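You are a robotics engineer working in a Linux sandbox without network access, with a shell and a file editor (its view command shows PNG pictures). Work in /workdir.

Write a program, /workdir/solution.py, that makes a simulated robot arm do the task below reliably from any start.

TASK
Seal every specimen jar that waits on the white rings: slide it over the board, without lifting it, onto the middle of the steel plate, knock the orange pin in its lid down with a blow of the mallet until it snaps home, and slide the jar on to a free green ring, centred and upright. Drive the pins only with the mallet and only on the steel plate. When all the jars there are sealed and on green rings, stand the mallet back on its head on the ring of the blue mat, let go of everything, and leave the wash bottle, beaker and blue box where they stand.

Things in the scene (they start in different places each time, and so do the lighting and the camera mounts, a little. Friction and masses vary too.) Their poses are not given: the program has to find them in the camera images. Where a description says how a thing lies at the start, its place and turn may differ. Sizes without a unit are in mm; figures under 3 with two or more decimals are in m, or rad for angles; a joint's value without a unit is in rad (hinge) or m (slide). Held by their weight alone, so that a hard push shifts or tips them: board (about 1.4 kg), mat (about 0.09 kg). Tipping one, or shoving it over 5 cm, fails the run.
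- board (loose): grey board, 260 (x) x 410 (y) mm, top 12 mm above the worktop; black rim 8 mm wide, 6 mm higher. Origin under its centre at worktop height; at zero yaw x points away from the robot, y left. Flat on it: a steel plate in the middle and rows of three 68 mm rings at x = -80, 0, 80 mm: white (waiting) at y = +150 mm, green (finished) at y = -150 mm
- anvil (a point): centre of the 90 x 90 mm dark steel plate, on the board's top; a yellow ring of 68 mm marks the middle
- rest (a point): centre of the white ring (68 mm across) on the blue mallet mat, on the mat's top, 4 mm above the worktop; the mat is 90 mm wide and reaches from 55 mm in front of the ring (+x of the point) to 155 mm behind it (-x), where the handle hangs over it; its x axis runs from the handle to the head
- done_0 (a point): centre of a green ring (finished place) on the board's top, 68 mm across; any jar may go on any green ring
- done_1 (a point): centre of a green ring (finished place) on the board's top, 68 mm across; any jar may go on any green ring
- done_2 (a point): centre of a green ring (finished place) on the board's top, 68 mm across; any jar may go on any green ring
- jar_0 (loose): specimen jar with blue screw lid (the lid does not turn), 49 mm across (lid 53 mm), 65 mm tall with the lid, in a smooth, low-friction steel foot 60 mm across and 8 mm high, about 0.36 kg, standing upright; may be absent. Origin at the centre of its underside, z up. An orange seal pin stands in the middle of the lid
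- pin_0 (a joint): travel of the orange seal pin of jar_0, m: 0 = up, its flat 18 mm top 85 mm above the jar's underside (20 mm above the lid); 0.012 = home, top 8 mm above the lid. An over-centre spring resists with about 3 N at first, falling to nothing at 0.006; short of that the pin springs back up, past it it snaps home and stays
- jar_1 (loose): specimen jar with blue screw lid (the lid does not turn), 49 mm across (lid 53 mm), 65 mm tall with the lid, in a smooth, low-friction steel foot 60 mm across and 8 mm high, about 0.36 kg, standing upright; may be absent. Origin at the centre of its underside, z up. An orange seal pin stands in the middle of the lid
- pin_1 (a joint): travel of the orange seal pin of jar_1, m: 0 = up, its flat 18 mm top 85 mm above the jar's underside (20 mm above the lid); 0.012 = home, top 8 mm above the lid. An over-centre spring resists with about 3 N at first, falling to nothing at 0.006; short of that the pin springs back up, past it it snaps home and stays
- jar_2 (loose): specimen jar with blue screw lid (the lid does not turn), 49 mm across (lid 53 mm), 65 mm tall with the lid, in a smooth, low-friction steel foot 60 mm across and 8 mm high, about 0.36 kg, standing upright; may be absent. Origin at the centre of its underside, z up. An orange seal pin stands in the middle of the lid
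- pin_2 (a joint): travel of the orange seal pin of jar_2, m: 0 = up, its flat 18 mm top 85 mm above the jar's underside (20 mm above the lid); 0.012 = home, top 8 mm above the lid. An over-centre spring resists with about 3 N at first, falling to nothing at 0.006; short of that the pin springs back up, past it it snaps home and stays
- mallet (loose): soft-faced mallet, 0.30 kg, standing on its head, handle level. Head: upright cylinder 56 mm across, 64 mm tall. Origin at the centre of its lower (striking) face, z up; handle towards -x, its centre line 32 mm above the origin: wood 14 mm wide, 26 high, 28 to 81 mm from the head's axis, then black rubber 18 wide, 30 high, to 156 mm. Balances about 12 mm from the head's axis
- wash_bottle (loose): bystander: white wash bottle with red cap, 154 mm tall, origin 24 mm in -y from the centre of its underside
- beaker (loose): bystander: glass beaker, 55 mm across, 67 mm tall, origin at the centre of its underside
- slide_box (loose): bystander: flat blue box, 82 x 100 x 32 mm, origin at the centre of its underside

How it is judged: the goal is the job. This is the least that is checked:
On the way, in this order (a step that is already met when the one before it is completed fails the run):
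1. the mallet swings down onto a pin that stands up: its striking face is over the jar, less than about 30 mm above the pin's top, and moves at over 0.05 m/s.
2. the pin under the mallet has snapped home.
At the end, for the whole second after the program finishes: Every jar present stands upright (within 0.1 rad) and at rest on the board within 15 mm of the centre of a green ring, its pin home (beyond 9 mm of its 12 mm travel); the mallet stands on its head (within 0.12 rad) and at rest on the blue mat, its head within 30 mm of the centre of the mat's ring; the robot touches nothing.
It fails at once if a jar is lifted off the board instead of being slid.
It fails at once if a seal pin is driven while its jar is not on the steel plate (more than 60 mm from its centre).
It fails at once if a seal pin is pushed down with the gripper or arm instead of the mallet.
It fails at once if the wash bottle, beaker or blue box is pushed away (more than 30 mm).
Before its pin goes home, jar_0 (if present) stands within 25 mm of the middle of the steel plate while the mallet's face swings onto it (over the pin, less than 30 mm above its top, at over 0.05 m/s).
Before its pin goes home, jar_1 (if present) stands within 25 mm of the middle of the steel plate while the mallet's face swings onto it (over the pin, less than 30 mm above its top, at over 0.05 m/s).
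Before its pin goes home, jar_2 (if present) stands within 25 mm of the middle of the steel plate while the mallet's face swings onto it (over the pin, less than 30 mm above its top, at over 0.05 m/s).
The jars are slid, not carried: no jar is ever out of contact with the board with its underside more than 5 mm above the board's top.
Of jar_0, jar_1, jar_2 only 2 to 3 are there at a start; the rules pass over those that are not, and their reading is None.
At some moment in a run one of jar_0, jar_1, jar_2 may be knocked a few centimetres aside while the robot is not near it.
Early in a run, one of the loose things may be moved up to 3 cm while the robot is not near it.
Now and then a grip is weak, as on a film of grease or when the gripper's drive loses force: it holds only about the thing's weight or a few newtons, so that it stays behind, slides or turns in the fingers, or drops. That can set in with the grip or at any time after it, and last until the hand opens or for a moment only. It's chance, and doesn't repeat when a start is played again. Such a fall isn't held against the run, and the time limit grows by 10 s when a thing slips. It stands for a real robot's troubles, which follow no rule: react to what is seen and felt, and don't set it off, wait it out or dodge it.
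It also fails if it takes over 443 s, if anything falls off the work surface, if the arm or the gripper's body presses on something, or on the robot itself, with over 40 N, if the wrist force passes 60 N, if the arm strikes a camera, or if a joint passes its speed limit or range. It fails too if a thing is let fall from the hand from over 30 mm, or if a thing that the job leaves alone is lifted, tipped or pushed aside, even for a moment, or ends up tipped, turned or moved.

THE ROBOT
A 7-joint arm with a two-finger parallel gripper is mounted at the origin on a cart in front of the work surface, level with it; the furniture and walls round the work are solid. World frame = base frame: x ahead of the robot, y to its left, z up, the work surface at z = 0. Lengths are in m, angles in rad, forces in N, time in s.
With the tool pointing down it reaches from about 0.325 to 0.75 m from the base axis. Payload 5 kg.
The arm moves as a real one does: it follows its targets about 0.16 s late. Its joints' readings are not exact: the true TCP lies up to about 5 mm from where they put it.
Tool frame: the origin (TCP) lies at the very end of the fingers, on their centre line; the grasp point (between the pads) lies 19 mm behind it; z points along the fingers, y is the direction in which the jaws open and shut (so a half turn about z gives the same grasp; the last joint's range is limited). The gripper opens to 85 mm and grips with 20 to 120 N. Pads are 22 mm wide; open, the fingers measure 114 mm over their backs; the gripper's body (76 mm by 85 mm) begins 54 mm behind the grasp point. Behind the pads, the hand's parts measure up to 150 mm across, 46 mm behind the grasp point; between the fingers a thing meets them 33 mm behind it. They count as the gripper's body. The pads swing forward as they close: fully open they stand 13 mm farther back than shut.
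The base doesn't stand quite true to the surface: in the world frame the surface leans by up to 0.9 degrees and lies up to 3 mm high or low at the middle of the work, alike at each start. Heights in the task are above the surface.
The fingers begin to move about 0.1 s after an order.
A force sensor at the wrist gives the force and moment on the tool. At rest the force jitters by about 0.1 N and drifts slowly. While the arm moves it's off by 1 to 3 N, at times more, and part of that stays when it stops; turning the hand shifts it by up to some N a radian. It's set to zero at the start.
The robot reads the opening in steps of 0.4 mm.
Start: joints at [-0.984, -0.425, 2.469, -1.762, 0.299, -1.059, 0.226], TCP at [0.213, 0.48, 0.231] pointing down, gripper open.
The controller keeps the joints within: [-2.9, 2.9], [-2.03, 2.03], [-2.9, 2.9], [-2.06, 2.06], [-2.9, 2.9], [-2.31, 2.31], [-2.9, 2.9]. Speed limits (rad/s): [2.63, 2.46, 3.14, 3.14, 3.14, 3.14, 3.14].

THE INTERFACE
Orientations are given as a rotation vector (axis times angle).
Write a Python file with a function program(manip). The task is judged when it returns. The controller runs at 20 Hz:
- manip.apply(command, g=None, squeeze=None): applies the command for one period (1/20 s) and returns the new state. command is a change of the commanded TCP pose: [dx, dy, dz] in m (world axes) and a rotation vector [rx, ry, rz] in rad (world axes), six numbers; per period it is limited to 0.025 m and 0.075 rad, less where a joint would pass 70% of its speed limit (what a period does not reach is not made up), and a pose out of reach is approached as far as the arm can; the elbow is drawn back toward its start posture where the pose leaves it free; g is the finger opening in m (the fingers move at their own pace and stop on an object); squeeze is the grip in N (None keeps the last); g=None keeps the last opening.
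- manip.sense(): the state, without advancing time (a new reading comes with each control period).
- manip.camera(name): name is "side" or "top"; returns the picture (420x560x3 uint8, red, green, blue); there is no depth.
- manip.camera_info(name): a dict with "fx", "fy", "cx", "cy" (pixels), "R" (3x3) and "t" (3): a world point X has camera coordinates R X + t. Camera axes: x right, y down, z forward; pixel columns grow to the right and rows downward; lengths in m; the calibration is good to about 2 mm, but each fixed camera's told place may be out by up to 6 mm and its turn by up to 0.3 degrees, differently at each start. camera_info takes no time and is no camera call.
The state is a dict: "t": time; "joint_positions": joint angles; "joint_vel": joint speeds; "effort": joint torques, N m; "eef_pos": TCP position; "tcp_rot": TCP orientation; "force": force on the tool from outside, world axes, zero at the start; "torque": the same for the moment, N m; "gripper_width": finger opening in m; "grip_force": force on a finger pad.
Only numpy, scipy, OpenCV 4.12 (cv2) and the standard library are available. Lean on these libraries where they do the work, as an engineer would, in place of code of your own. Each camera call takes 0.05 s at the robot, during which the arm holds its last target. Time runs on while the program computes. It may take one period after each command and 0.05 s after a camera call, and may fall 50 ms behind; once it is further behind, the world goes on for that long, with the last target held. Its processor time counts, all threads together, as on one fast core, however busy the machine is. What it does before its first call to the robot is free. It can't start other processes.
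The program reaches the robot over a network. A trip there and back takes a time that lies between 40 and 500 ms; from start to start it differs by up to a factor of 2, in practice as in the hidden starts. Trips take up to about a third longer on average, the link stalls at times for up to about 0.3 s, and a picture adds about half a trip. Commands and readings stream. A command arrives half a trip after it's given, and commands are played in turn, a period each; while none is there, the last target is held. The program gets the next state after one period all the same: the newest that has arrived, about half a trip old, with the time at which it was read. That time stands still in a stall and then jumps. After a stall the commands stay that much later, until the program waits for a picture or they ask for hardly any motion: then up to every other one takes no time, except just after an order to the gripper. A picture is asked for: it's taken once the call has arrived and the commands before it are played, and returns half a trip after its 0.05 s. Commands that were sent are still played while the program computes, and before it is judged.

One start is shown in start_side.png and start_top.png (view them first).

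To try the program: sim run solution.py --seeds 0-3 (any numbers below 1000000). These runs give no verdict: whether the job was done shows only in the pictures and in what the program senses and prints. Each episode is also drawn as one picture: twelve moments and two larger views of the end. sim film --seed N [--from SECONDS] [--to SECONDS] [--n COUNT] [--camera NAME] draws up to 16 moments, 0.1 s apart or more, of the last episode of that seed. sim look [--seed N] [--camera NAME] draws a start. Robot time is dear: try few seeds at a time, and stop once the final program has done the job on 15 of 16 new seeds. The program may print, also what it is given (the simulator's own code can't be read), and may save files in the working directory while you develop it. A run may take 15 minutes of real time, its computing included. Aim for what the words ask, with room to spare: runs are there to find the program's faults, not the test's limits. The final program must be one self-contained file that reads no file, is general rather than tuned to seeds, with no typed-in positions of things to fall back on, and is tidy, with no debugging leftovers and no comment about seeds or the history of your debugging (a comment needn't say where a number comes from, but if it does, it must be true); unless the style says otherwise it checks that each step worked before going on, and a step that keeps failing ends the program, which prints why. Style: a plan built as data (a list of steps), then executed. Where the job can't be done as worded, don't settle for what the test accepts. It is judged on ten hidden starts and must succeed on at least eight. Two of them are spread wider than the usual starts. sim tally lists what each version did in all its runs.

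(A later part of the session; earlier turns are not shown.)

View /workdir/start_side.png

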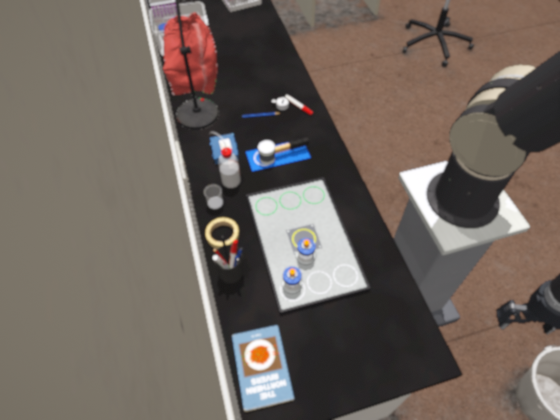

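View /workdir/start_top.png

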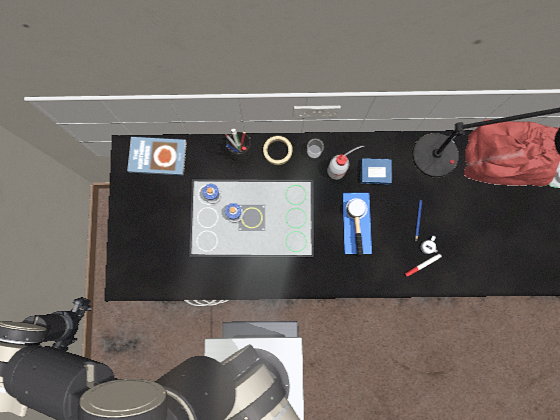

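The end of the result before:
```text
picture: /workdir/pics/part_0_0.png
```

```bash
cd /workdir; cat > dev/probe2.py <<'E'
import numpy as np, pickle, time
from scipy.spatial.transform import Rotation as Ro
def program(m):
    out={'info':{c:m.camera_info(c) for c in('top','side')},'shots':[],'log':[],'cmd':[]}
    s=m.sense()
    def shot():
        out['shots'].append((m.sense(),m.camera('top'),m.camera('side')))
        pickle.dump(out,open('/workdir/dev/data/probe2.pkl','wb'))
    shot()
    p=np.array(s['eef_pos']);R=Ro.from_rotvec(s['tcp_rot'])
    def ap(c,g=None):
        out['cmd'].append(np.array(c));s=m.apply(c,g);out['log'].append(s);return s
    def go(q,yaw,g=None,tilt=(0,0),sh=True,w=10):
        nonlocal p,R
        R1=Ro.from_rotvec([*tilt,0])*Ro.from_euler('z',yaw)*Ro.from_euler('x',np.pi)
        d=np.array(q)-p; r=(R1*R.inv()).as_rotvec()
        n=int(max(np.linalg.norm(d)/0.012,np.linalg.norm(r)/0.045,3)*1.5)
        u=np.linspace(0,1,n+1);u=np.diff(3*u**2-2*u**3)
        for k in u: ap(np.r_[d*k,r*k],g)
        for k in range(w): ap(np.zeros(6),g)
        p=np.array(q,float);R=R1
        s=m.sense();print(np.round(q,4),yaw,round(s['t'],2),np.round(s['eef_pos']-p,4),np.round(s['joint_positions'],2),np.round(s['force'],2))
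        if sh: shot()
        return s
    go([.50,.3,.23],0.5,tilt=(.3,0))
    go([.55,-0.05,.2],0,tilt=(0,.3))
    go([.55,-.17,.15],-1.5)
    go([.50,-.38,.16],-1.5)
    go([.50,-.38,.16],0)
    go([.55,-.17,.15],1.0,0.0)
    s=go([.55,-.17,.022],1.0,0.0)
    f0=s['force'][2];z=.022
    while z>0:
        z-=.001
        s=go([.55,-.17,z],1.0,sh=False,w=6)
        if s['force'][2]-f0>12: break
    shot()
    go([.55,-.17,.15],1.0,0.07)
E
sim run dev/probe2.py --seeds 0
```

```text
seed 0: stopped at 33.43 s: the force at the wrist passed 60 N (33.43 s)
  peaks (forces smoothed over 0.04 s; joint_speed as a share of its limit): {'wrist_N': 60.45, 'joint_speed': 0.54}
  printed:
    [0.5  0.3  0.23] 0.5 3.54 [ 0.0004 -0.002   0.0001] [-1.85 -0.47  2.53 -1.68  0.6  -0.94 -0.07] [ 1.84 -0.95  0.01]
    [ 0.55 -0.05  0.2 ] 0 7.42 [-0.0003  0.0009 -0.0001] [-2.52 -0.85  2.56 -1.22  0.47 -1.5   0.03] [ 1.92 -2.36 -0.88]
    [ 0.55 -0.17  0.15] -1.5 11.58 [0.0001 0.0006 0.0005] [-2.53 -0.79  2.36 -1.62  0.64 -1.    1.12] [ 0.24 -5.52 -0.23]
    [ 0.5  -0.38  0.16] -1.5 14.56 [-0.0094  0.0034 -0.0115] [-2.9  -1.14  2.   -1.38  1.   -1.28  0.56] [ 0.06 -5.97 -2.09]
    [ 0.5  -0.38  0.16] 0 18.69 [-0.0016  0.0088  0.0005] [-2.9  -1.11  1.99 -1.38  1.02 -1.28 -0.95] [ 2.18 -1.96 -0.23]
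    [ 0.55 -0.17  0.15] 1.0 21.93 [-0.0029  0.0057  0.0003] [-2.48 -0.86  2.23 -1.62  0.77 -1.05 -1.48] [0.79 0.83 0.94]
    [ 0.55  -0.17   0.022] 1.0 24.4 [-0.0047  0.0072  0.0012] [-2.62 -0.96  2.56 -1.68  0.74 -0.74 -1.43] [ 0.02  0.12 -0.73]
    [ 0.55  -0.17   0.021] 1.0 26.2 [-0.0022  0.0081  0.0012] [-2.63 -0.94  2.59 -1.68  0.7  -0.72 -1.4 ] [ 0.17 -0.24 -0.07]
    [ 0.55 -0.17  0.02] 1.0 26.71 [-0.002   0.0082  0.0016] [-2.64 -0.93  2.62 -1.68  0.68 -0.71 -1.37] [ 0.15 -0.1  -0.16]
    [ 0.55  -0.17   0.019] 1.0 27.21 [-0.0021  0.0082  0.0014] [-2.65 -0.92  2.64 -1.69  0.65 -0.7  -1.35] [ 0.19 -0.   -0.02]
    [ 0.55  -0.17   0.018] 1.0 27.69 [-0.0024  0.0081  0.0011] [-2.65 -0.92  2.65 -1.69  0.64 -0.7  -1.34] [ 0.32  0.16 -0.21]
    [ 0.55  -0.17   0.017] 1.0 28.19 [-0.0023  0.0081  0.0013] [-2.66 -0.92  2.66 -1.69  0.62 -0.69 -1.33] [ 0.17  0.07 -0.01]
    [ 0.55  -0.17   0.016] 1.0 28.7 [-0.0023  0.0081  0.0013] [-2.67 -0.91  2.67 -1.69  0.61 -0.68 -1.32] [0.67 0.2  0.1 ]
    [ 0.55  -0.17   0.015] 1.0 29.18 [-0.0021  0.0082  0.0016] [-2.67 -0.91  2.68 -1.69  0.6  -0.68 -1.31] [ 0.55 -0.18  0.04]
    [ 0.55  -0.17   0.014] 1.0 29.73 [-0.0022  0.0081  0.0014] [-2.67 -0.91  2.69 -1.69  0.59 -0.67 -1.3 ] [ 0.45  0.15 -0.22]
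    [ 0.55  -0.17   0.013] 1.0 30.15 [-0.0021  0.0083  0.0017] [-2.68 -0.91  2.7  -1.69  0.59 -0.67 -1.29] [0.34 0.04 0.11]
    [ 0.55  -0.17   0.012] 1.0 30.72 [-0.0022  0.0082  0.0015] [-2.68 -0.91  2.7  -1.69  0.58 -0.67 -1.29] [0.33 0.2  0.09]
    [ 0.55  -0.17   0.011] 1.0 31.2 [-0.002   0.0082  0.0016] [-2.68 -0.91  2.71 -1.69  0.57 -0.66 -1.29] [0.58 0.07 0.24]
    [ 0.55 -0.17  0.01] 1.0 31.71 [-0.002   0.0082  0.0017] [-2.68 -0.91  2.71 -1.69  0.57 -0.66 -1.28] [0.34 0.1  0.07]
    [ 0.55  -0.17   0.009] 1.0 32.21 [-0.0023  0.0081  0.0014] [-2.69 -0.91  2.72 -1.69  0.57 -0.66 -1.28] [ 0.48 -0.01  0.18]
    [ 0.55  -0.17   0.008] 1.0 32.72 [-0.0021  0.0082  0.0016] [-2.69 -0.91  2.72 -1.69  0.56 -0.66 -1.28] [ 0.45 -0.07  0.32]
    [ 0.55  -0.17   0.007] 1.0 33.2 [-0.0021  0.0082  0.0016] [-2.69 -0.91  2.73 -1.69  0.56 -0.65 -1.27] [-0.41  6.06 33.84]
seed 0 drawn, picture: /workdir/pics/film_2_0.png
1 run
```

```bash
cd /workdir; cat > dev/fitkin.py <<'E'
import numpy as np,pickle
from scipy.spatial.transform import Rotation as Ro
from scipy.optimize import least_squares
np.set_printoptions(precision=4,suppress=True,linewidth=160)
D=pickle.load(open('dev/data/probe2.pkl','rb'));L=D['log']
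print(len(L))
Q=np.array([s['joint_positions'] for s in L]);P=np.array([s['eef_pos'] for s in L]);R=Ro.from_rotvec([s['tcp_rot'] for s in L])
Q=Q[::3];P=P[::3];R=R[::3]
def fk(q,W,A,p0,R0):
    Rm=Ro.identity(len(q));t=np.zeros((len(q),3))
    for i in range(7):
        Ri=Ro.from_rotvec(q[:,i:i+1]*W[i]); t=t+Rm.apply(A[i]-Ri.apply(A[i]));Rm=Rm*Ri
    return t+Rm.apply(p0),Rm*R0
best=None
import itertools
rng=np.random.default_rng(0)
def ro(x):
    W=x[:21].reshape(7,3);W=W/np.linalg.norm(W,axis=1)[:,None]
    return (fk(Q,W,np.zeros((7,3)),np.zeros(3),Ro.from_rotvec(x[21:]))[1]*R.inv()).as_rotvec().ravel()
for k in range(30):
    x=rng.normal(size=24);x[:3]=[0,0,1]
    r=least_squares(ro,x,max_nfev=40)
    if best is None or r.cost<best.cost: best=r
    if r.cost<1e-4:break
x=best.x;W=x[:21].reshape(7,3);W=W/np.linalg.norm(W,axis=1)[:,None];R0=Ro.from_rotvec(x[21:]);print(best.cost,W,R0.as_matrix())
def rp(y): return np.r_[(fk(Q,W,y[:21].reshape(7,3),y[21:],R0)[0]-P).ravel(),1e-3*(y[:21].reshape(7,3)*W).sum(1)]
r=least_squares(rp,np.zeros(24));print(np.std(r.fun),r.x.reshape(8,3))
pickle.dump((W,r.x[:21].reshape(7,3),r.x[21:],R0.as_matrix()),open('dev/data/kin.pkl','wb'))
E
python3 dev/fitkin.py; python3 -c "
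import pickle,cv2,numpy as np
D=pickle.load(open('/workdir/dev/data/probe2.pkl','rb'))
S=D['shots'];print(len(S))
im=np.vstack([np.hstack([s[1][100:350,120:480] for s in S[:4]]),np.hstack([s[2][80:330,120:480] for s in S[:4]]),np.hstack([s[1][100:350,120:480] for s in S[4:8]]),np.hstack([s[2][80:330,120:480] for s in S[4:8]])])
cv2.imwrite('/workdir/dev/a.png',im[...,::-1])
C=np.cumsum(D['cmd'],0)
for i in range(0,70): s=D['log'][i];print(i,round(s['t'],3),np.round(C[i,:3],4),np.round(s['eef_pos']-S[0][0]['eef_pos'],4),np.round(s['force'],1))
"
```

View /workdir/dev/a.png

```text
332
1.2409684472114362e-22 [[-0. -0.  1.]
 [-0.  1. -0.]
 [-0.  0.  1.]
 [-0. -1.  0.]
 [ 0.  0.  1.]
 [-0. -1.  0.]
 [ 0. -0.  1.]] [[-1.      0.0002 -0.    ]
 [-0.0002 -1.      0.    ]
 [-0.      0.      1.    ]]
1.7697071717531564e-15 [[ 0.     -0.     -0.    ]
 [ 0.      0.      0.3627]
 [ 0.      0.1105 -0.    ]
 [ 0.      0.      0.7838]
 [ 0.      0.0148 -0.    ]
 [ 0.      0.      1.1241]
 [-0.     -0.0544 -0.    ]
 [ 0.     -0.0544  1.497 ]]
8
0 0.983 [ 0.0005 -0.0003 -0.    ] [0. 0. 0.] [ 0. -0. -0.]
1 1.025 [ 0.0019 -0.0012 -0.    ] [0. 0. 0.] [ 0.1  0.  -0.1]
2 1.092 [ 0.0042 -0.0026 -0.    ] [0. 0. 0.] [ 0.   0.1 -0. ]
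3 1.125 [ 0.0073 -0.0046 -0.    ] [ 0. -0. -0.] [-0.  -0.  -0.1]
4 1.2 [ 0.0113 -0.007  -0.    ] [0. 0. 0.] [ 0.1  0.  -0.1]
5 1.225 [ 0.0159 -0.01   -0.0001] [0. 0. 0.] [ 0.1 -0.   0. ]
6 1.267 [ 0.0213 -0.0133 -0.0001] [0. 0. 0.] [ 0.1  0.  -0.1]
7 1.317 [ 0.0273 -0.0171 -0.0001] [-0.  0.  0.] [ 0.  -0.  -0.1]
8 1.4 [ 0.0339 -0.0212 -0.0001] [ 0. -0.  0.] [ 0.   0.2 -0.1]
9 1.45 [ 0.0411 -0.0257 -0.0001] [ 0.0002 -0.0002 -0.0001] [-0.3 -0.1  0. ]
10 1.5 [ 0.0488 -0.0305 -0.0002] [ 0.0011 -0.0007 -0.0003] [-0.3  0.9 -0.2]
11 1.525 [ 0.057  -0.0356 -0.0002] [ 0.0019 -0.0012 -0.0004] [-0.7  0.7  0.1]
12 1.583 [ 0.0656 -0.041  -0.0002] [ 0.0044 -0.0028 -0.0004] [-0.3  0.7  0.1]
13 1.642 [ 0.0745 -0.0466 -0.0003] [ 0.0073 -0.0045 -0.0002] [0.2 0.4 1.1]
14 1.683 [ 0.0838 -0.0524 -0.0003] [ 0.0098 -0.006  -0.0001] [-0.7  0.4 -0.4]
15 1.75 [ 0.0934 -0.0584 -0.0003] [ 0.0152 -0.0093 -0.0001] [-0.4  1.2 -0.5]
16 1.792 [ 0.1032 -0.0645 -0.0004] [ 0.0194 -0.0119 -0.    ] [-1.3  0.7 -0.6]
17 1.817 [ 0.1131 -0.0708 -0.0004] [ 0.0222 -0.0136 -0.    ] [-0.5  0.7 -0.9]
18 1.892 [ 0.1233 -0.0771 -0.0004] [ 0.0316 -0.0194  0.0002] [1.1 0.4 0.2]
19 1.925 [ 0.1335 -0.0835 -0.0005] [ 0.0362 -0.0222  0.0003] [ 1.2  0.7 -0. ]
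20 1.983 [ 0.1437 -0.0899 -0.0005] [ 0.0448 -0.0275  0.0004] [-0.  -0.2  0.1]
21 2.042 [ 0.154  -0.0963 -0.0006] [ 0.054  -0.0331  0.0005] [ 1.3  0.6 -0.3]
22 2.083 [ 0.1642 -0.1027 -0.0006] [ 0.0609 -0.0374  0.0006] [-0.2  0.1 -0. ]
23 2.133 [ 0.1743 -0.109  -0.0006] [ 0.0695 -0.0428  0.0006] [-0.4  0.4  0.8]
24 2.158 [ 0.1843 -0.1152 -0.0007] [ 0.074  -0.0456  0.0006] [-0.6  0.3 -0.5]
25 2.242 [ 0.1941 -0.1214 -0.0007] [ 0.0893 -0.0551  0.0006] [ 0.9 -0.8  0.5]
26 2.267 [ 0.2037 -0.1274 -0.0007] [ 0.0941 -0.058   0.0007] [0.2 0.9 1. ]
27 2.342 [ 0.2129 -0.1332 -0.0008] [ 0.1086 -0.0671  0.0007] [1.1 1.1 0.1]
28 2.367 [ 0.2219 -0.1388 -0.0008] [ 0.1136 -0.0702  0.0008] [-0.2  0.  -0.3]
29 2.408 [ 0.2305 -0.1441 -0.0008] [ 0.1221 -0.0755  0.0008] [1.6 0.3 0. ]
30 2.5 [ 0.2387 -0.1492 -0.0009] [ 0.141  -0.0883  0.0006] [ 0.1 -0.4 -0.5]
31 2.542 [ 0.2463 -0.154  -0.0009] [ 0.1495 -0.0938  0.0007] [-1.2 -0.6  0.6]
32 2.567 [ 0.2535 -0.1585 -0.0009] [ 0.1546 -0.097   0.0007] [ 0.9 -0.6  1. ]
33 2.65 [ 0.2602 -0.1627 -0.0009] [ 0.1716 -0.1076  0.0008] [ 1.4 -0.4  0.5]
34 2.692 [ 0.2662 -0.1664 -0.001 ] [ 0.18   -0.1129  0.0008] [ 0.4 -0.4  0.1]
35 2.725 [ 0.2716 -0.1698 -0.001 ] [ 0.1867 -0.1171  0.0008] [ 2.1  0.6 -1.4]
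36 2.783 [ 0.2762 -0.1727 -0.001 ] [ 0.1981 -0.1245  0.0007] [ 2.9 -0.3 -1.5]
37 2.842 [ 0.2802 -0.1752 -0.001 ] [ 0.2093 -0.1316  0.0005] [ 1.  -0.9  0.6]
38 2.9 [ 0.2833 -0.1771 -0.001 ] [ 0.2203 -0.1383  0.0004] [ 2.  -1.4  1. ]
39 2.95 [ 0.2856 -0.1786 -0.001 ] [ 0.2293 -0.1439  0.0003] [ 2.3 -0.5  1.2]
40 2.983 [ 0.287  -0.1795 -0.001 ] [ 0.2349 -0.1476  0.0003] [ 1.5 -2.   1. ]
41 3.042 [ 0.2875 -0.1798 -0.001 ] [ 2.442e-01 -1.537e-01  1.000e-04] [ 1.4 -0.8  1.8]
42 3.083 [ 0.2875 -0.1798 -0.001 ] [ 0.2505 -0.1579 -0.    ] [2.5 0.8 1.4]
43 3.142 [ 0.2875 -0.1798 -0.001 ] [ 2.586e-01 -1.632e-01 -1.000e-04] [ 1.6 -0.9  0.6]
44 3.175 [ 0.2875 -0.1798 -0.001 ] [ 2.629e-01 -1.661e-01 -2.000e-04] [ 1.4 -1.1 -0.3]
45 3.217 [ 0.2875 -0.1798 -0.001 ] [ 0.2679 -0.1694 -0.0003] [ 1.3 -2.1  1.1]
46 3.3 [ 0.2875 -0.1798 -0.001 ] [ 0.2765 -0.1751 -0.0005] [ 1.9 -1.5  0.1]
47 3.35 [ 0.2875 -0.1798 -0.001 ] [ 0.2807 -0.178  -0.0007] [ 1.5 -2.2  0.6]
48 3.383 [ 0.2875 -0.1798 -0.001 ] [ 0.283  -0.1795 -0.0007] [ 1.8 -1.3 -0. ]
49 3.45 [ 0.2875 -0.1798 -0.001 ] [ 0.2863 -0.1816 -0.0009] [ 1.6 -1.2  1.1]
50 3.5 [ 0.2875 -0.1798 -0.001 ] [ 0.2875 -0.182  -0.0009] [ 2.  -0.8  0.2]
51 3.542 [ 0.2875 -0.1798 -0.001 ] [ 0.2879 -0.1818 -0.0009] [ 1.8 -1.   0. ]
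52 4.767 [ 0.2876 -0.1803 -0.0011] [ 0.2875 -0.1794 -0.0007] [ 1.6 -0.7  0.3]
53 4.808 [ 0.2878 -0.1819 -0.0012] [ 0.2875 -0.1794 -0.0007] [ 1.6 -0.7  0.4]
54 4.858 [ 0.2881 -0.1844 -0.0014] [ 0.2875 -0.1794 -0.0007] [ 1.6 -0.7  0.3]
55 4.908 [ 0.2886 -0.1879 -0.0017] [ 0.2875 -0.1794 -0.0007] [ 1.7 -0.7  0.3]
56 4.967 [ 0.2893 -0.1923 -0.0021] [ 0.2875 -0.1794 -0.0007] [ 1.7 -0.7  0.4]
57 5.017 [ 0.29   -0.1975 -0.0026] [ 0.2875 -0.1794 -0.0007] [ 1.6 -0.7  0.5]
58 5.067 [ 0.2909 -0.2035 -0.0031] [ 0.2875 -0.1794 -0.0007] [ 1.6 -0.7  0.4]
59 5.108 [ 0.2918 -0.2103 -0.0037] [ 0.2875 -0.1794 -0.0007] [ 1.6 -0.7  0.5]
60 5.15 [ 0.2929 -0.2177 -0.0043] [ 0.2875 -0.1795 -0.0007] [ 1.3 -0.7  0.3]
61 5.2 [ 0.2941 -0.2258 -0.005 ] [ 0.2876 -0.1796 -0.0007] [ 1.4 -1.   0.3]
62 5.258 [ 0.2953 -0.2344 -0.0057] [ 0.2879 -0.1801 -0.0007] [ 1.8 -0.9  0.7]
63 5.317 [ 0.2966 -0.2437 -0.0065] [ 0.288  -0.1816 -0.0008] [ 2.  -0.5 -0.4]
64 5.358 [ 0.298  -0.2534 -0.0073] [ 0.2881 -0.1836 -0.0009] [ 1.4 -0.3  0.8]
65 5.392 [ 0.2994 -0.2635 -0.0082] [ 0.2883 -0.1856 -0.001 ] [ 1.2  0.1 -0. ]
66 5.458 [ 0.301  -0.2741 -0.0091] [ 0.2889 -0.1907 -0.0015] [ 1.  -0.7  0.8]
67 5.5 [ 0.3025 -0.2849 -0.0101] [ 0.2894 -0.1946 -0.0019] [ 0.8 -1.2  0.6]
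68 5.55 [ 0.3041 -0.2961 -0.011 ] [ 0.2901 -0.1999 -0.0024] [1.5 0.1 1.7]
69 5.6 [ 0.3057 -0.3076 -0.012 ] [ 0.2911 -0.2062 -0.003 ] [ 1.4 -0.2  1.1]
```

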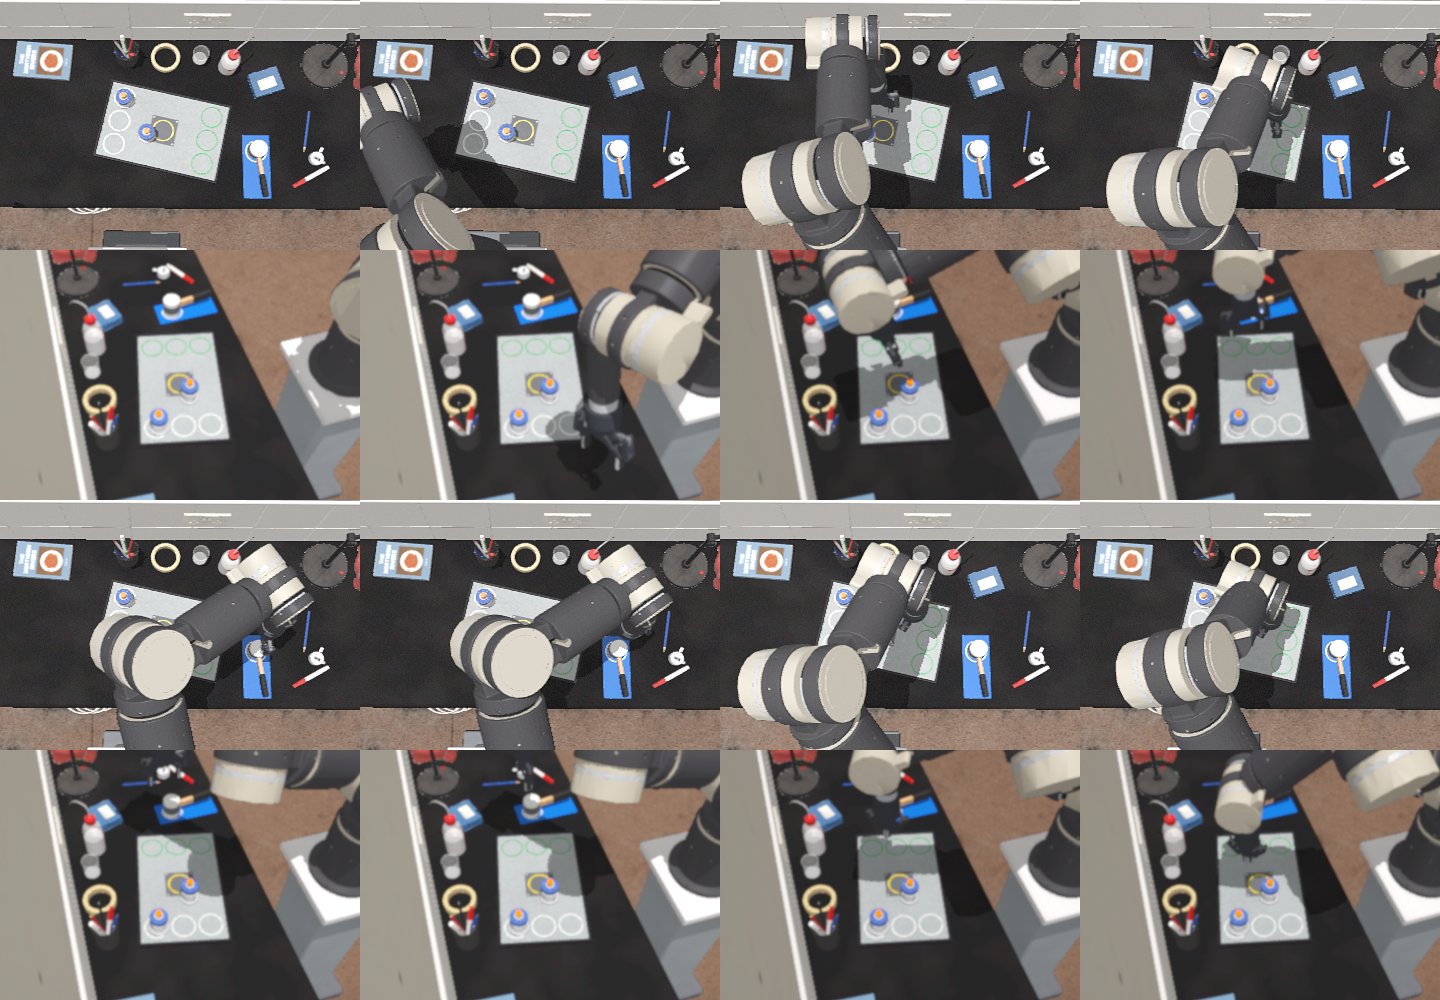

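```bash
cd /workdir; cat > dev/arm.py <<'E'
import numpy as np,pickle
from scipy.spatial.transform import Rotation as Ro
np.set_printoptions(precision=3,suppress=True,linewidth=170)
W,A,p0,R0=pickle.load(open('/workdir/dev/data/kin.pkl','rb'))
LIM=np.array([2.9,2.03,2.9,2.06,2.9,2.31,2.9]);Q0=np.array([-0.984,-0.425,2.469,-1.762,0.299,-1.059,0.226])
PTS=[(1,[0,0.11,.3627]),(2,[0,.11,.7838]),(3,[0,.0148,.7838]),(4,[0,.0148,1.1241]),(5,[0,-.0544,1.1241])]
def rot(w,a):
    K=np.array([[0,-w[2],w[1]],[w[2],0,-w[0]],[-w[1],w[0],0]]);return np.eye(3)+np.sin(a)*K+(1-np.cos(a))*K@K
def fk(q,pts=False):
    R=np.eye(3);t=np.zeros(3);ax=[];an=[];T=[]
    for i in range(7):
        ax.append(R@W[i]);an.append(R@A[i]+t);Ri=rot(W[i],q[i]);t=t+R@(A[i]-Ri@A[i]);R=R@Ri;T.append((R,t))
    p=t+R@p0
    if pts: return np.array([T[i][0]@x+T[i][1] for i,x in PTS])
    ax=np.array(ax);J=np.vstack([np.cross(ax,p-np.array(an)).T,ax.T])
    return p,R@R0,J
def ik(q,p,R,k=.012,n=4):
    q=q.copy()
    for it in range(n):
        pp,RR,J=fk(q);e=np.r_[p-pp,Ro.from_matrix(R@RR.T).as_rotvec()]
        free=np.ones(7,bool)
        for _ in range(3):
            Jf=J*free;Ji=Jf.T@np.linalg.inv(Jf@Jf.T+1e-4*np.eye(6))
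            dq=Ji@e+((np.diag(free*1.)-Ji@Jf)@(Q0-q)*k if it==0 else 0)
            bad=(np.abs(q+dq)>LIM)&free&(np.abs(q)>=LIM-1e-6)
            if not bad.any():break
            free&=~bad
        q=np.clip(q+dq,-LIM,LIM)
    return q
def RT(yaw,tilt=0,tr=None): 
    return (Ro.from_rotvec(tr if tr is not None else [0,tilt,0])*Ro.from_euler('z',yaw)*Ro.from_euler('x',np.pi)).as_matrix()
def go(q,p1,R1,w=14,k=.012):
    p,R,_=fk(q);d=np.array(p1)-p;r=Ro.from_matrix(R1@R.T).as_rotvec()
    n=int(max(np.linalg.norm(d)/0.01,np.linalg.norm(r)/0.03,4)*1.5)
    u=np.linspace(0,1,n+1)[1:];u=3*u**2-2*u**3
    for s in list(u)+[1]*w: q=ik(q,p+d*s,Ro.from_rotvec(r*s).as_matrix()@R,k)
    return q
if __name__=='__main__':
  for k in(.01,.02,.04):
    q=Q0.copy();print(k)
    for p,y in[([.4,.3,.23],0),([.48,0,.17],0),([.48,0,.17],1.4),([.48,0,.17],0),([.48,0,.17],-1.4),([.45,-.35,.2],0),([.34,-.2,.2],0),([.34,0,.2],0)]:
        q=go(q,p,RT(y),w=34,k=k);print(q,fk(q)[0]-p,fk(q,1)[1:3].ravel())
E
python3 dev/arm.py
```

```text
0.01
[-1.312 -0.502  2.165 -1.838  0.475 -1.057  0.668] [-0. -0.  0.] [0.055 0.224 0.732 0.124 0.171 0.77 ]
[-2.022 -0.471  2.374 -1.992  0.434 -0.847  0.111] [-0.  0.  0.] [0.183 0.123 0.738 0.219 0.04  0.768]
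[-2.188 -0.353  2.68  -2.004  0.21  -0.83  -1.026] [-0.  0.  0.] [ 0.175  0.054  0.758  0.221 -0.027  0.773]
[-1.998 -0.514  2.306 -1.982  0.501 -0.863  0.035] [-0.  0.  0.] [0.187 0.142 0.729 0.219 0.06  0.764]
[-1.959 -0.76   2.036 -1.924  0.821 -1.     1.091] [-0.  0.  0.] [0.212 0.226 0.668 0.228 0.153 0.727]
[-2.9   -0.629  2.456 -1.612  0.441 -1.061 -0.569] [-0.  0.  0.] [ 0.267 -0.048  0.703  0.237 -0.132  0.739]
[-2.445 -1.165  1.5   -2.06   1.179 -1.442 -1.353] [ 0. -0.  0.] [0.368 0.163 0.529 0.335 0.144 0.617]
[-2.38  -1.776  0.838 -2.06   1.395 -2.31  -1.289] [0.004 0.    0.003] [0.375 0.205 0.277 0.341 0.261 0.347]
0.02
[-1.311 -0.504  2.162 -1.837  0.478 -1.058  0.665] [-0. -0.  0.] [0.055 0.225 0.732 0.124 0.171 0.77 ]
[-2.018 -0.478  2.363 -1.99   0.444 -0.849  0.099] [-0.  0.  0.] [0.183 0.126 0.737 0.219 0.043 0.768]
[-2.165 -0.361  2.644 -2.006  0.231 -0.829 -1.051] [-0.  0.  0.] [ 0.175  0.061  0.757  0.221 -0.021  0.773]
[-2.006 -0.498  2.33  -1.986  0.476 -0.857  0.063] [-0.  0.  0.] [0.185 0.135 0.733 0.219 0.053 0.766]
[-1.959 -0.735  2.059 -1.929  0.792 -0.982  1.12 ] [-0.  0.  0.] [0.209 0.219 0.675 0.227 0.145 0.732]
[-2.9   -0.629  2.456 -1.612  0.441 -1.061 -0.569] [-0.  0.  0.] [ 0.267 -0.048  0.703  0.237 -0.132  0.739]
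[-2.445 -1.165  1.5   -2.06   1.179 -1.442 -1.353] [ 0. -0.  0.] [0.368 0.163 0.529 0.335 0.144 0.617]
[-2.38  -1.776  0.838 -2.06   1.395 -2.31  -1.289] [0.004 0.    0.003] [0.375 0.205 0.277 0.341 0.261 0.347]
0.04
[-1.311 -0.506  2.16  -1.837  0.48  -1.059  0.663] [-0. -0.  0.] [0.055 0.225 0.731 0.124 0.172 0.77 ]
[-2.015 -0.482  2.355 -1.989  0.452 -0.851  0.091] [-0.  0.  0.] [0.184 0.128 0.736 0.219 0.046 0.767]
[-2.155 -0.365  2.63  -2.006  0.239 -0.829 -1.061] [-0.  0.  0.] [ 0.175  0.064  0.756  0.22  -0.018  0.773]
[-2.012 -0.486  2.348 -1.988  0.458 -0.852  0.083] [-0.  0.  0.] [0.184 0.13  0.735 0.219 0.048 0.767]
[-1.959 -0.724  2.07  -1.932  0.779 -0.975  1.134] [-0.  0.  0.] [0.208 0.216 0.678 0.226 0.141 0.734]
[-2.9   -0.629  2.456 -1.612  0.441 -1.061 -0.569] [-0.  0.  0.] [ 0.267 -0.048  0.703  0.237 -0.132  0.739]
[-2.445 -1.165  1.5   -2.06   1.179 -1.442 -1.353] [ 0. -0.  0.] [0.368 0.163 0.529 0.335 0.144 0.617]
[-2.38  -1.776  0.838 -2.06   1.395 -2.31  -1.289] [0.004 0.    0.003] [0.375 0.205 0.277 0.341 0.261 0.347]
```

```bash
cd /workdir; cat > dev/map.py <<'E'
from arm import *
qm=go(Q0.copy(),[.55,.1,.16],RT(0),k=.01)
for z in(.06,.15):
 for tilt in(0,.15):
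  print('z',z,'tilt',tilt)
  for y in(.2,0,-.2,-.4,-.48):
    row=[]
    for x in(.36,.39,.42,.45,.5,.6,.7):
        q=go(qm,[.52,y,.16],RT(0,tilt),w=0,k=.01)
        q=go(q,[x,y,z],RT(0,tilt),w=20,k=.01);P=fk(q,1)
        row.append('%5.2f %5.2f %5.2f e%.2f|'%(q[0],q[3],q[5],P[1:3,2].min()))
    print('%5.2f'%y,*row)
E
cd dev; python3 map.py
```

```bash
cd /workdir; cat > dev/grab.py <<'E'
import numpy as np, pickle, os
def program(m):
    o={'info':{c:m.camera_info(c) for c in('top','side')},'top':m.camera('top'),'side':m.camera('side')}
    o['t']=m.sense()['t'];print(o['t'])
    pickle.dump(o,open('/workdir/dev/data/start_%d.pkl'%int(o['info']['top']['t'][2]*1e7),'wb'))
E
sim run dev/grab.py --seeds 1-16 | grep -v -e drawn -e printed -e peaks; ls dev/data
```

```text
z 0.06 tilt 0
 0.20 -1.74 -2.06 -2.13 e0.18| -1.55 -2.06 -1.25 e0.45| -1.70 -2.06 -0.59 e0.68| -1.78 -1.97 -0.64 e0.67| -1.88 -1.81 -0.72 e0.65| -2.08 -1.44 -0.91 e0.60| -2.28 -0.95 -1.14 e0.53|
 0.00 -2.30 -2.06 -2.22 e0.18| -2.27 -2.06 -2.16 e0.18| -2.21 -2.06 -2.06 e0.19| -2.04 -2.06 -0.79 e0.61| -2.23 -1.95 -0.63 e0.68| -2.38 -1.58 -0.83 e0.63| -2.52 -1.12 -1.06 e0.56|
-0.20 -2.76 -2.06 -2.13 e0.18| -2.49 -2.06 -1.25 e0.45| -2.59 -2.06 -0.59 e0.68| -2.66 -1.99 -0.60 e0.69| -2.69 -1.82 -0.69 e0.66| -2.76 -1.44 -0.89 e0.61| -2.86 -0.96 -1.14 e0.53|
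-0.40 -2.90 -1.83 -0.91 e0.60| -2.90 -1.65 -1.41 e0.39| -2.90 -1.66 -0.98 e0.57| -2.90 -1.52 -1.28 e0.43| -2.90 -1.37 -1.72 e0.27| -0.55 -0.70 -1.30 e0.52| -2.90 -1.31 -0.90 e0.61|
-0.48 -2.90 -2.06  0.16 e0.61| -2.90 -2.01  0.22 e0.61| -2.90 -1.85  0.39 e0.61| -2.90 -1.71  0.52 e0.61| -2.90 -1.06  1.04 e0.54| -2.90 -0.78  1.20 e0.50| -2.90 -0.66  1.25 e0.48|
z 0.06 tilt 0.15
 0.20 -1.70 -2.06 -0.73 e0.68| -1.79 -1.97 -0.76 e0.67| -1.85 -1.88 -0.82 e0.66| -1.91 -1.78 -0.87 e0.65| -2.01 -1.60 -0.96 e0.62| -2.20 -1.18 -1.17 e0.56| -2.43 -0.52 -1.49 e0.46|
 0.00 -2.23 -2.06 -2.15 e0.18| -2.01 -2.06 -1.16 e0.51| -2.20 -2.04 -0.72 e0.68| -2.24 -1.93 -0.78 e0.67| -2.31 -1.75 -0.88 e0.65| -2.46 -1.34 -1.10 e0.59| -2.63 -0.76 -1.38 e0.50|
-0.20 -2.52 -2.06 -0.80 e0.63| -2.64 -2.01 -0.71 e0.68| -2.66 -1.91 -0.77 e0.67| -2.68 -1.81 -0.83 e0.65| -2.71 -1.63 -0.93 e0.63| -2.80 -1.20 -1.15 e0.57| -2.90 -0.53 -1.52 e0.42|
-0.40 -2.90 -1.69 -0.75 e0.62| -2.90 -1.61 -1.13 e0.50| -2.90 -1.52 -1.09 e0.55| -2.90 -1.38 -1.14 e0.49| -2.90 -1.18 -1.40 e0.40| -2.90 -1.44 -0.98 e0.63| -2.90 -1.15 -1.13 e0.59|
-0.48 -2.90  2.03 -2.31 e0.49| -2.90  2.06 -2.31 e0.48| -2.90  2.06 -2.31 e0.48| -2.90  2.06 -2.31 e0.48| -2.90  2.06 -2.31 e0.48| -2.90  2.06 -2.31 e0.48| -2.90  2.06 -2.31 e0.48|
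z 0.15 tilt 0
 0.20 -1.49 -2.06 -1.51 e0.45| -1.42 -2.06 -0.96 e0.65| -1.54 -2.04 -0.80 e0.72| -1.64 -1.94 -0.84 e0.71| -1.79 -1.77 -0.91 e0.69| -2.05 -1.39 -1.08 e0.64| -2.29 -0.87 -1.31 e0.56|
 0.00 -2.37 -2.06 -2.31 e0.23| -2.22 -2.06 -2.05 e0.28| -1.94 -2.06 -1.29 e0.53| -1.91 -2.06 -0.85 e0.70| -2.10 -1.93 -0.83 e0.72| -2.32 -1.53 -1.01 e0.66| -2.51 -1.05 -1.23 e0.59|
-0.20 -2.51 -2.06 -1.51 e0.45| -2.37 -2.06 -0.96 e0.65| -2.46 -2.06 -0.77 e0.74| -2.52 -1.96 -0.81 e0.73| -2.60 -1.78 -0.89 e0.70| -2.72 -1.39 -1.07 e0.65| -2.86 -0.88 -1.31 e0.57|
-0.40 -2.90 -1.70 -1.29 e0.53| -2.90 -1.63 -1.34 e0.51| -2.90 -1.59 -1.25 e0.55| -2.90 -1.44 -1.49 e0.44| -2.90 -1.41 -0.90 e0.67| -2.90 -2.06 -2.31 e0.16| -2.90 -1.26 -1.07 e0.65|
-0.48 -2.90 -1.91  0.63 e0.70| -2.90 -1.74  0.78 e0.69| -2.90 -1.60  0.89 e0.68| -2.90 -0.98  1.35 e0.62| -2.90 -0.82  1.41 e0.59| -2.90 -0.67  1.45 e0.55| -2.90 -0.58  1.44 e0.53|
z 0.15 tilt 0.15
 0.20 -1.55 -2.05 -0.92 e0.73| -1.65 -1.95 -0.96 e0.72| -1.74 -1.85 -1.01 e0.71| -1.83 -1.75 -1.05 e0.69| -1.96 -1.56 -1.14 e0.67| -2.19 -1.12 -1.34 e0.60| -2.46 -0.35 -1.69 e0.49|
 0.00 -2.02 -2.06 -1.62 e0.43| -1.91 -2.06 -1.06 e0.66| -2.05 -2.02 -0.93 e0.73| -2.13 -1.91 -0.98 e0.71| -2.24 -1.72 -1.07 e0.69| -2.43 -1.28 -1.27 e0.63| -2.64 -0.66 -1.55 e0.53|
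-0.20 -2.40 -2.06 -0.93 e0.71| -2.51 -1.99 -0.93 e0.72| -2.55 -1.88 -0.97 e0.71| -2.59 -1.78 -1.02 e0.70| -2.66 -1.59 -1.11 e0.67| -2.78 -1.14 -1.32 e0.61| -2.90 -0.47 -1.62 e0.49|
-0.40 -2.90 -1.61 -1.17 e0.58| -2.90 -1.47 -1.47 e0.45| -2.90 -1.41 -1.32 e0.52| -2.90 -1.36 -1.19 e0.59| -2.90 -1.33 -1.24 e0.67| -2.90 -1.39 -1.16 e0.67| -2.90 -1.11 -1.28 e0.63|
-0.48 -2.90  1.86 -2.31 e0.55| -2.90  1.89 -2.31 e0.54| -2.90  1.92 -2.31 e0.53| -2.90  1.95 -2.31 e0.52| -2.90  1.98 -2.31 e0.51| -2.90  2.05 -2.31 e0.48| -2.90  2.06 -2.31 e0.48|
```

```text
seed 1: ran (2.41 s)
    0.9167
seed 2: ran (2.23 s)
    0.7917
seed 3: ran (2.03 s)
    0.6333
seed 4: ran (2.34 s)
    0.8833
seed 5: ran (2.01 s)
    0.6083
seed 6: ran (2.23 s)
    0.7917
seed 7: ran (1.96 s)
    0.575
seed 8: ran (2.04 s)
    0.6417
seed 9: ran (1.97 s)
    0.5833
seed 10: ran (1.95 s)
    0.5583
seed 11: ran (2.11 s)
    0.6833
seed 12: ran (2.23 s)
    0.7833
seed 13: ran (2.02 s)
    0.625
seed 14: ran (2.18 s)
    0.75
seed 15: ran (2.42 s)
    0.95
seed 16: ran (2.09 s)
    0.675
16 run
kin.pkl
probe2.pkl
start_16066413.pkl
start_16075558.pkl
start_16080330.pkl
start_16121806.pkl
start_16149811.pkl
start_16239161.pkl
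start_16284071.pkl
start_16299845.pkl
start_16366417.pkl
start_16399412.pkl
start_16439589.pkl
start_16442618.pkl
start_16458937.pkl
start_16464743.pkl
start_16468152.pkl
start_16472785.pkl
```

```bash
cd /workdir; cat > dev/rect.py <<'E'
import numpy as np,pickle,glob,cv2
def rect(img,c,z,x0=.3,x1=.85,y0=-.55,y1=.35,s=.001):
    X,Y=np.meshgrid(np.arange(x1,x0,-s),np.arange(y1,y0,-s),indexing='ij')
    P=np.stack([X,Y,np.full_like(X,z)],-1)@c['R'].T+c['t']
    return cv2.remap(img,(c['fx']*P[...,0]/P[...,2]+c['cx']).astype('f4'),(c['fy']*P[...,1]/P[...,2]+c['cy']).astype('f4'),cv2.INTER_CUBIC)
F=sorted(glob.glob('/workdir/dev/data/start_*.pkl'));D=[pickle.load(open(f,'rb')) for f in F]
if __name__=='__main__':
    ims=[rect(d['top'],d['info']['top'],.012,s=.002) for d in D]
    cv2.imwrite('/workdir/dev/a.png',np.vstack([np.hstack(ims[i:i+4]) for i in range(0,16,4)])[...,::-1])
    ims=[np.hstack([rect(d[c],d['info'][c],.012) for c in('top','side')]) for d in D[:2]]
    cv2.imwrite('/workdir/dev/b.png',np.vstack(ims)[...,::-1])
    for d in D[:4]: print([(np.round(-c['R'].T@c['t'],3),round(c['fx']),round(c['cx'],1),round(c['cy'],1)) for c in d['info'].values()])
E
python3 dev/rect.py
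```

View /workdir/dev/a.png

View /workdir/dev/b.png

```text
[(array([ 0.234, -0.075,  1.699]), 513, 271.9, 206.5), (array([0.801, 0.669, 1.164]), 443, 282.8, 205.3)]
[(array([ 0.235, -0.072,  1.699]), 513, 271.9, 206.5), (array([0.773, 0.652, 1.164]), 443, 282.8, 205.3)]
[(array([ 0.26 , -0.071,  1.698]), 513, 271.9, 206.5), (array([0.774, 0.661, 1.183]), 443, 282.8, 205.3)]
[(array([ 0.238, -0.086,  1.698]), 513, 271.9, 206.5), (array([0.8  , 0.638, 1.177]), 443, 282.8, 205.3)]
```

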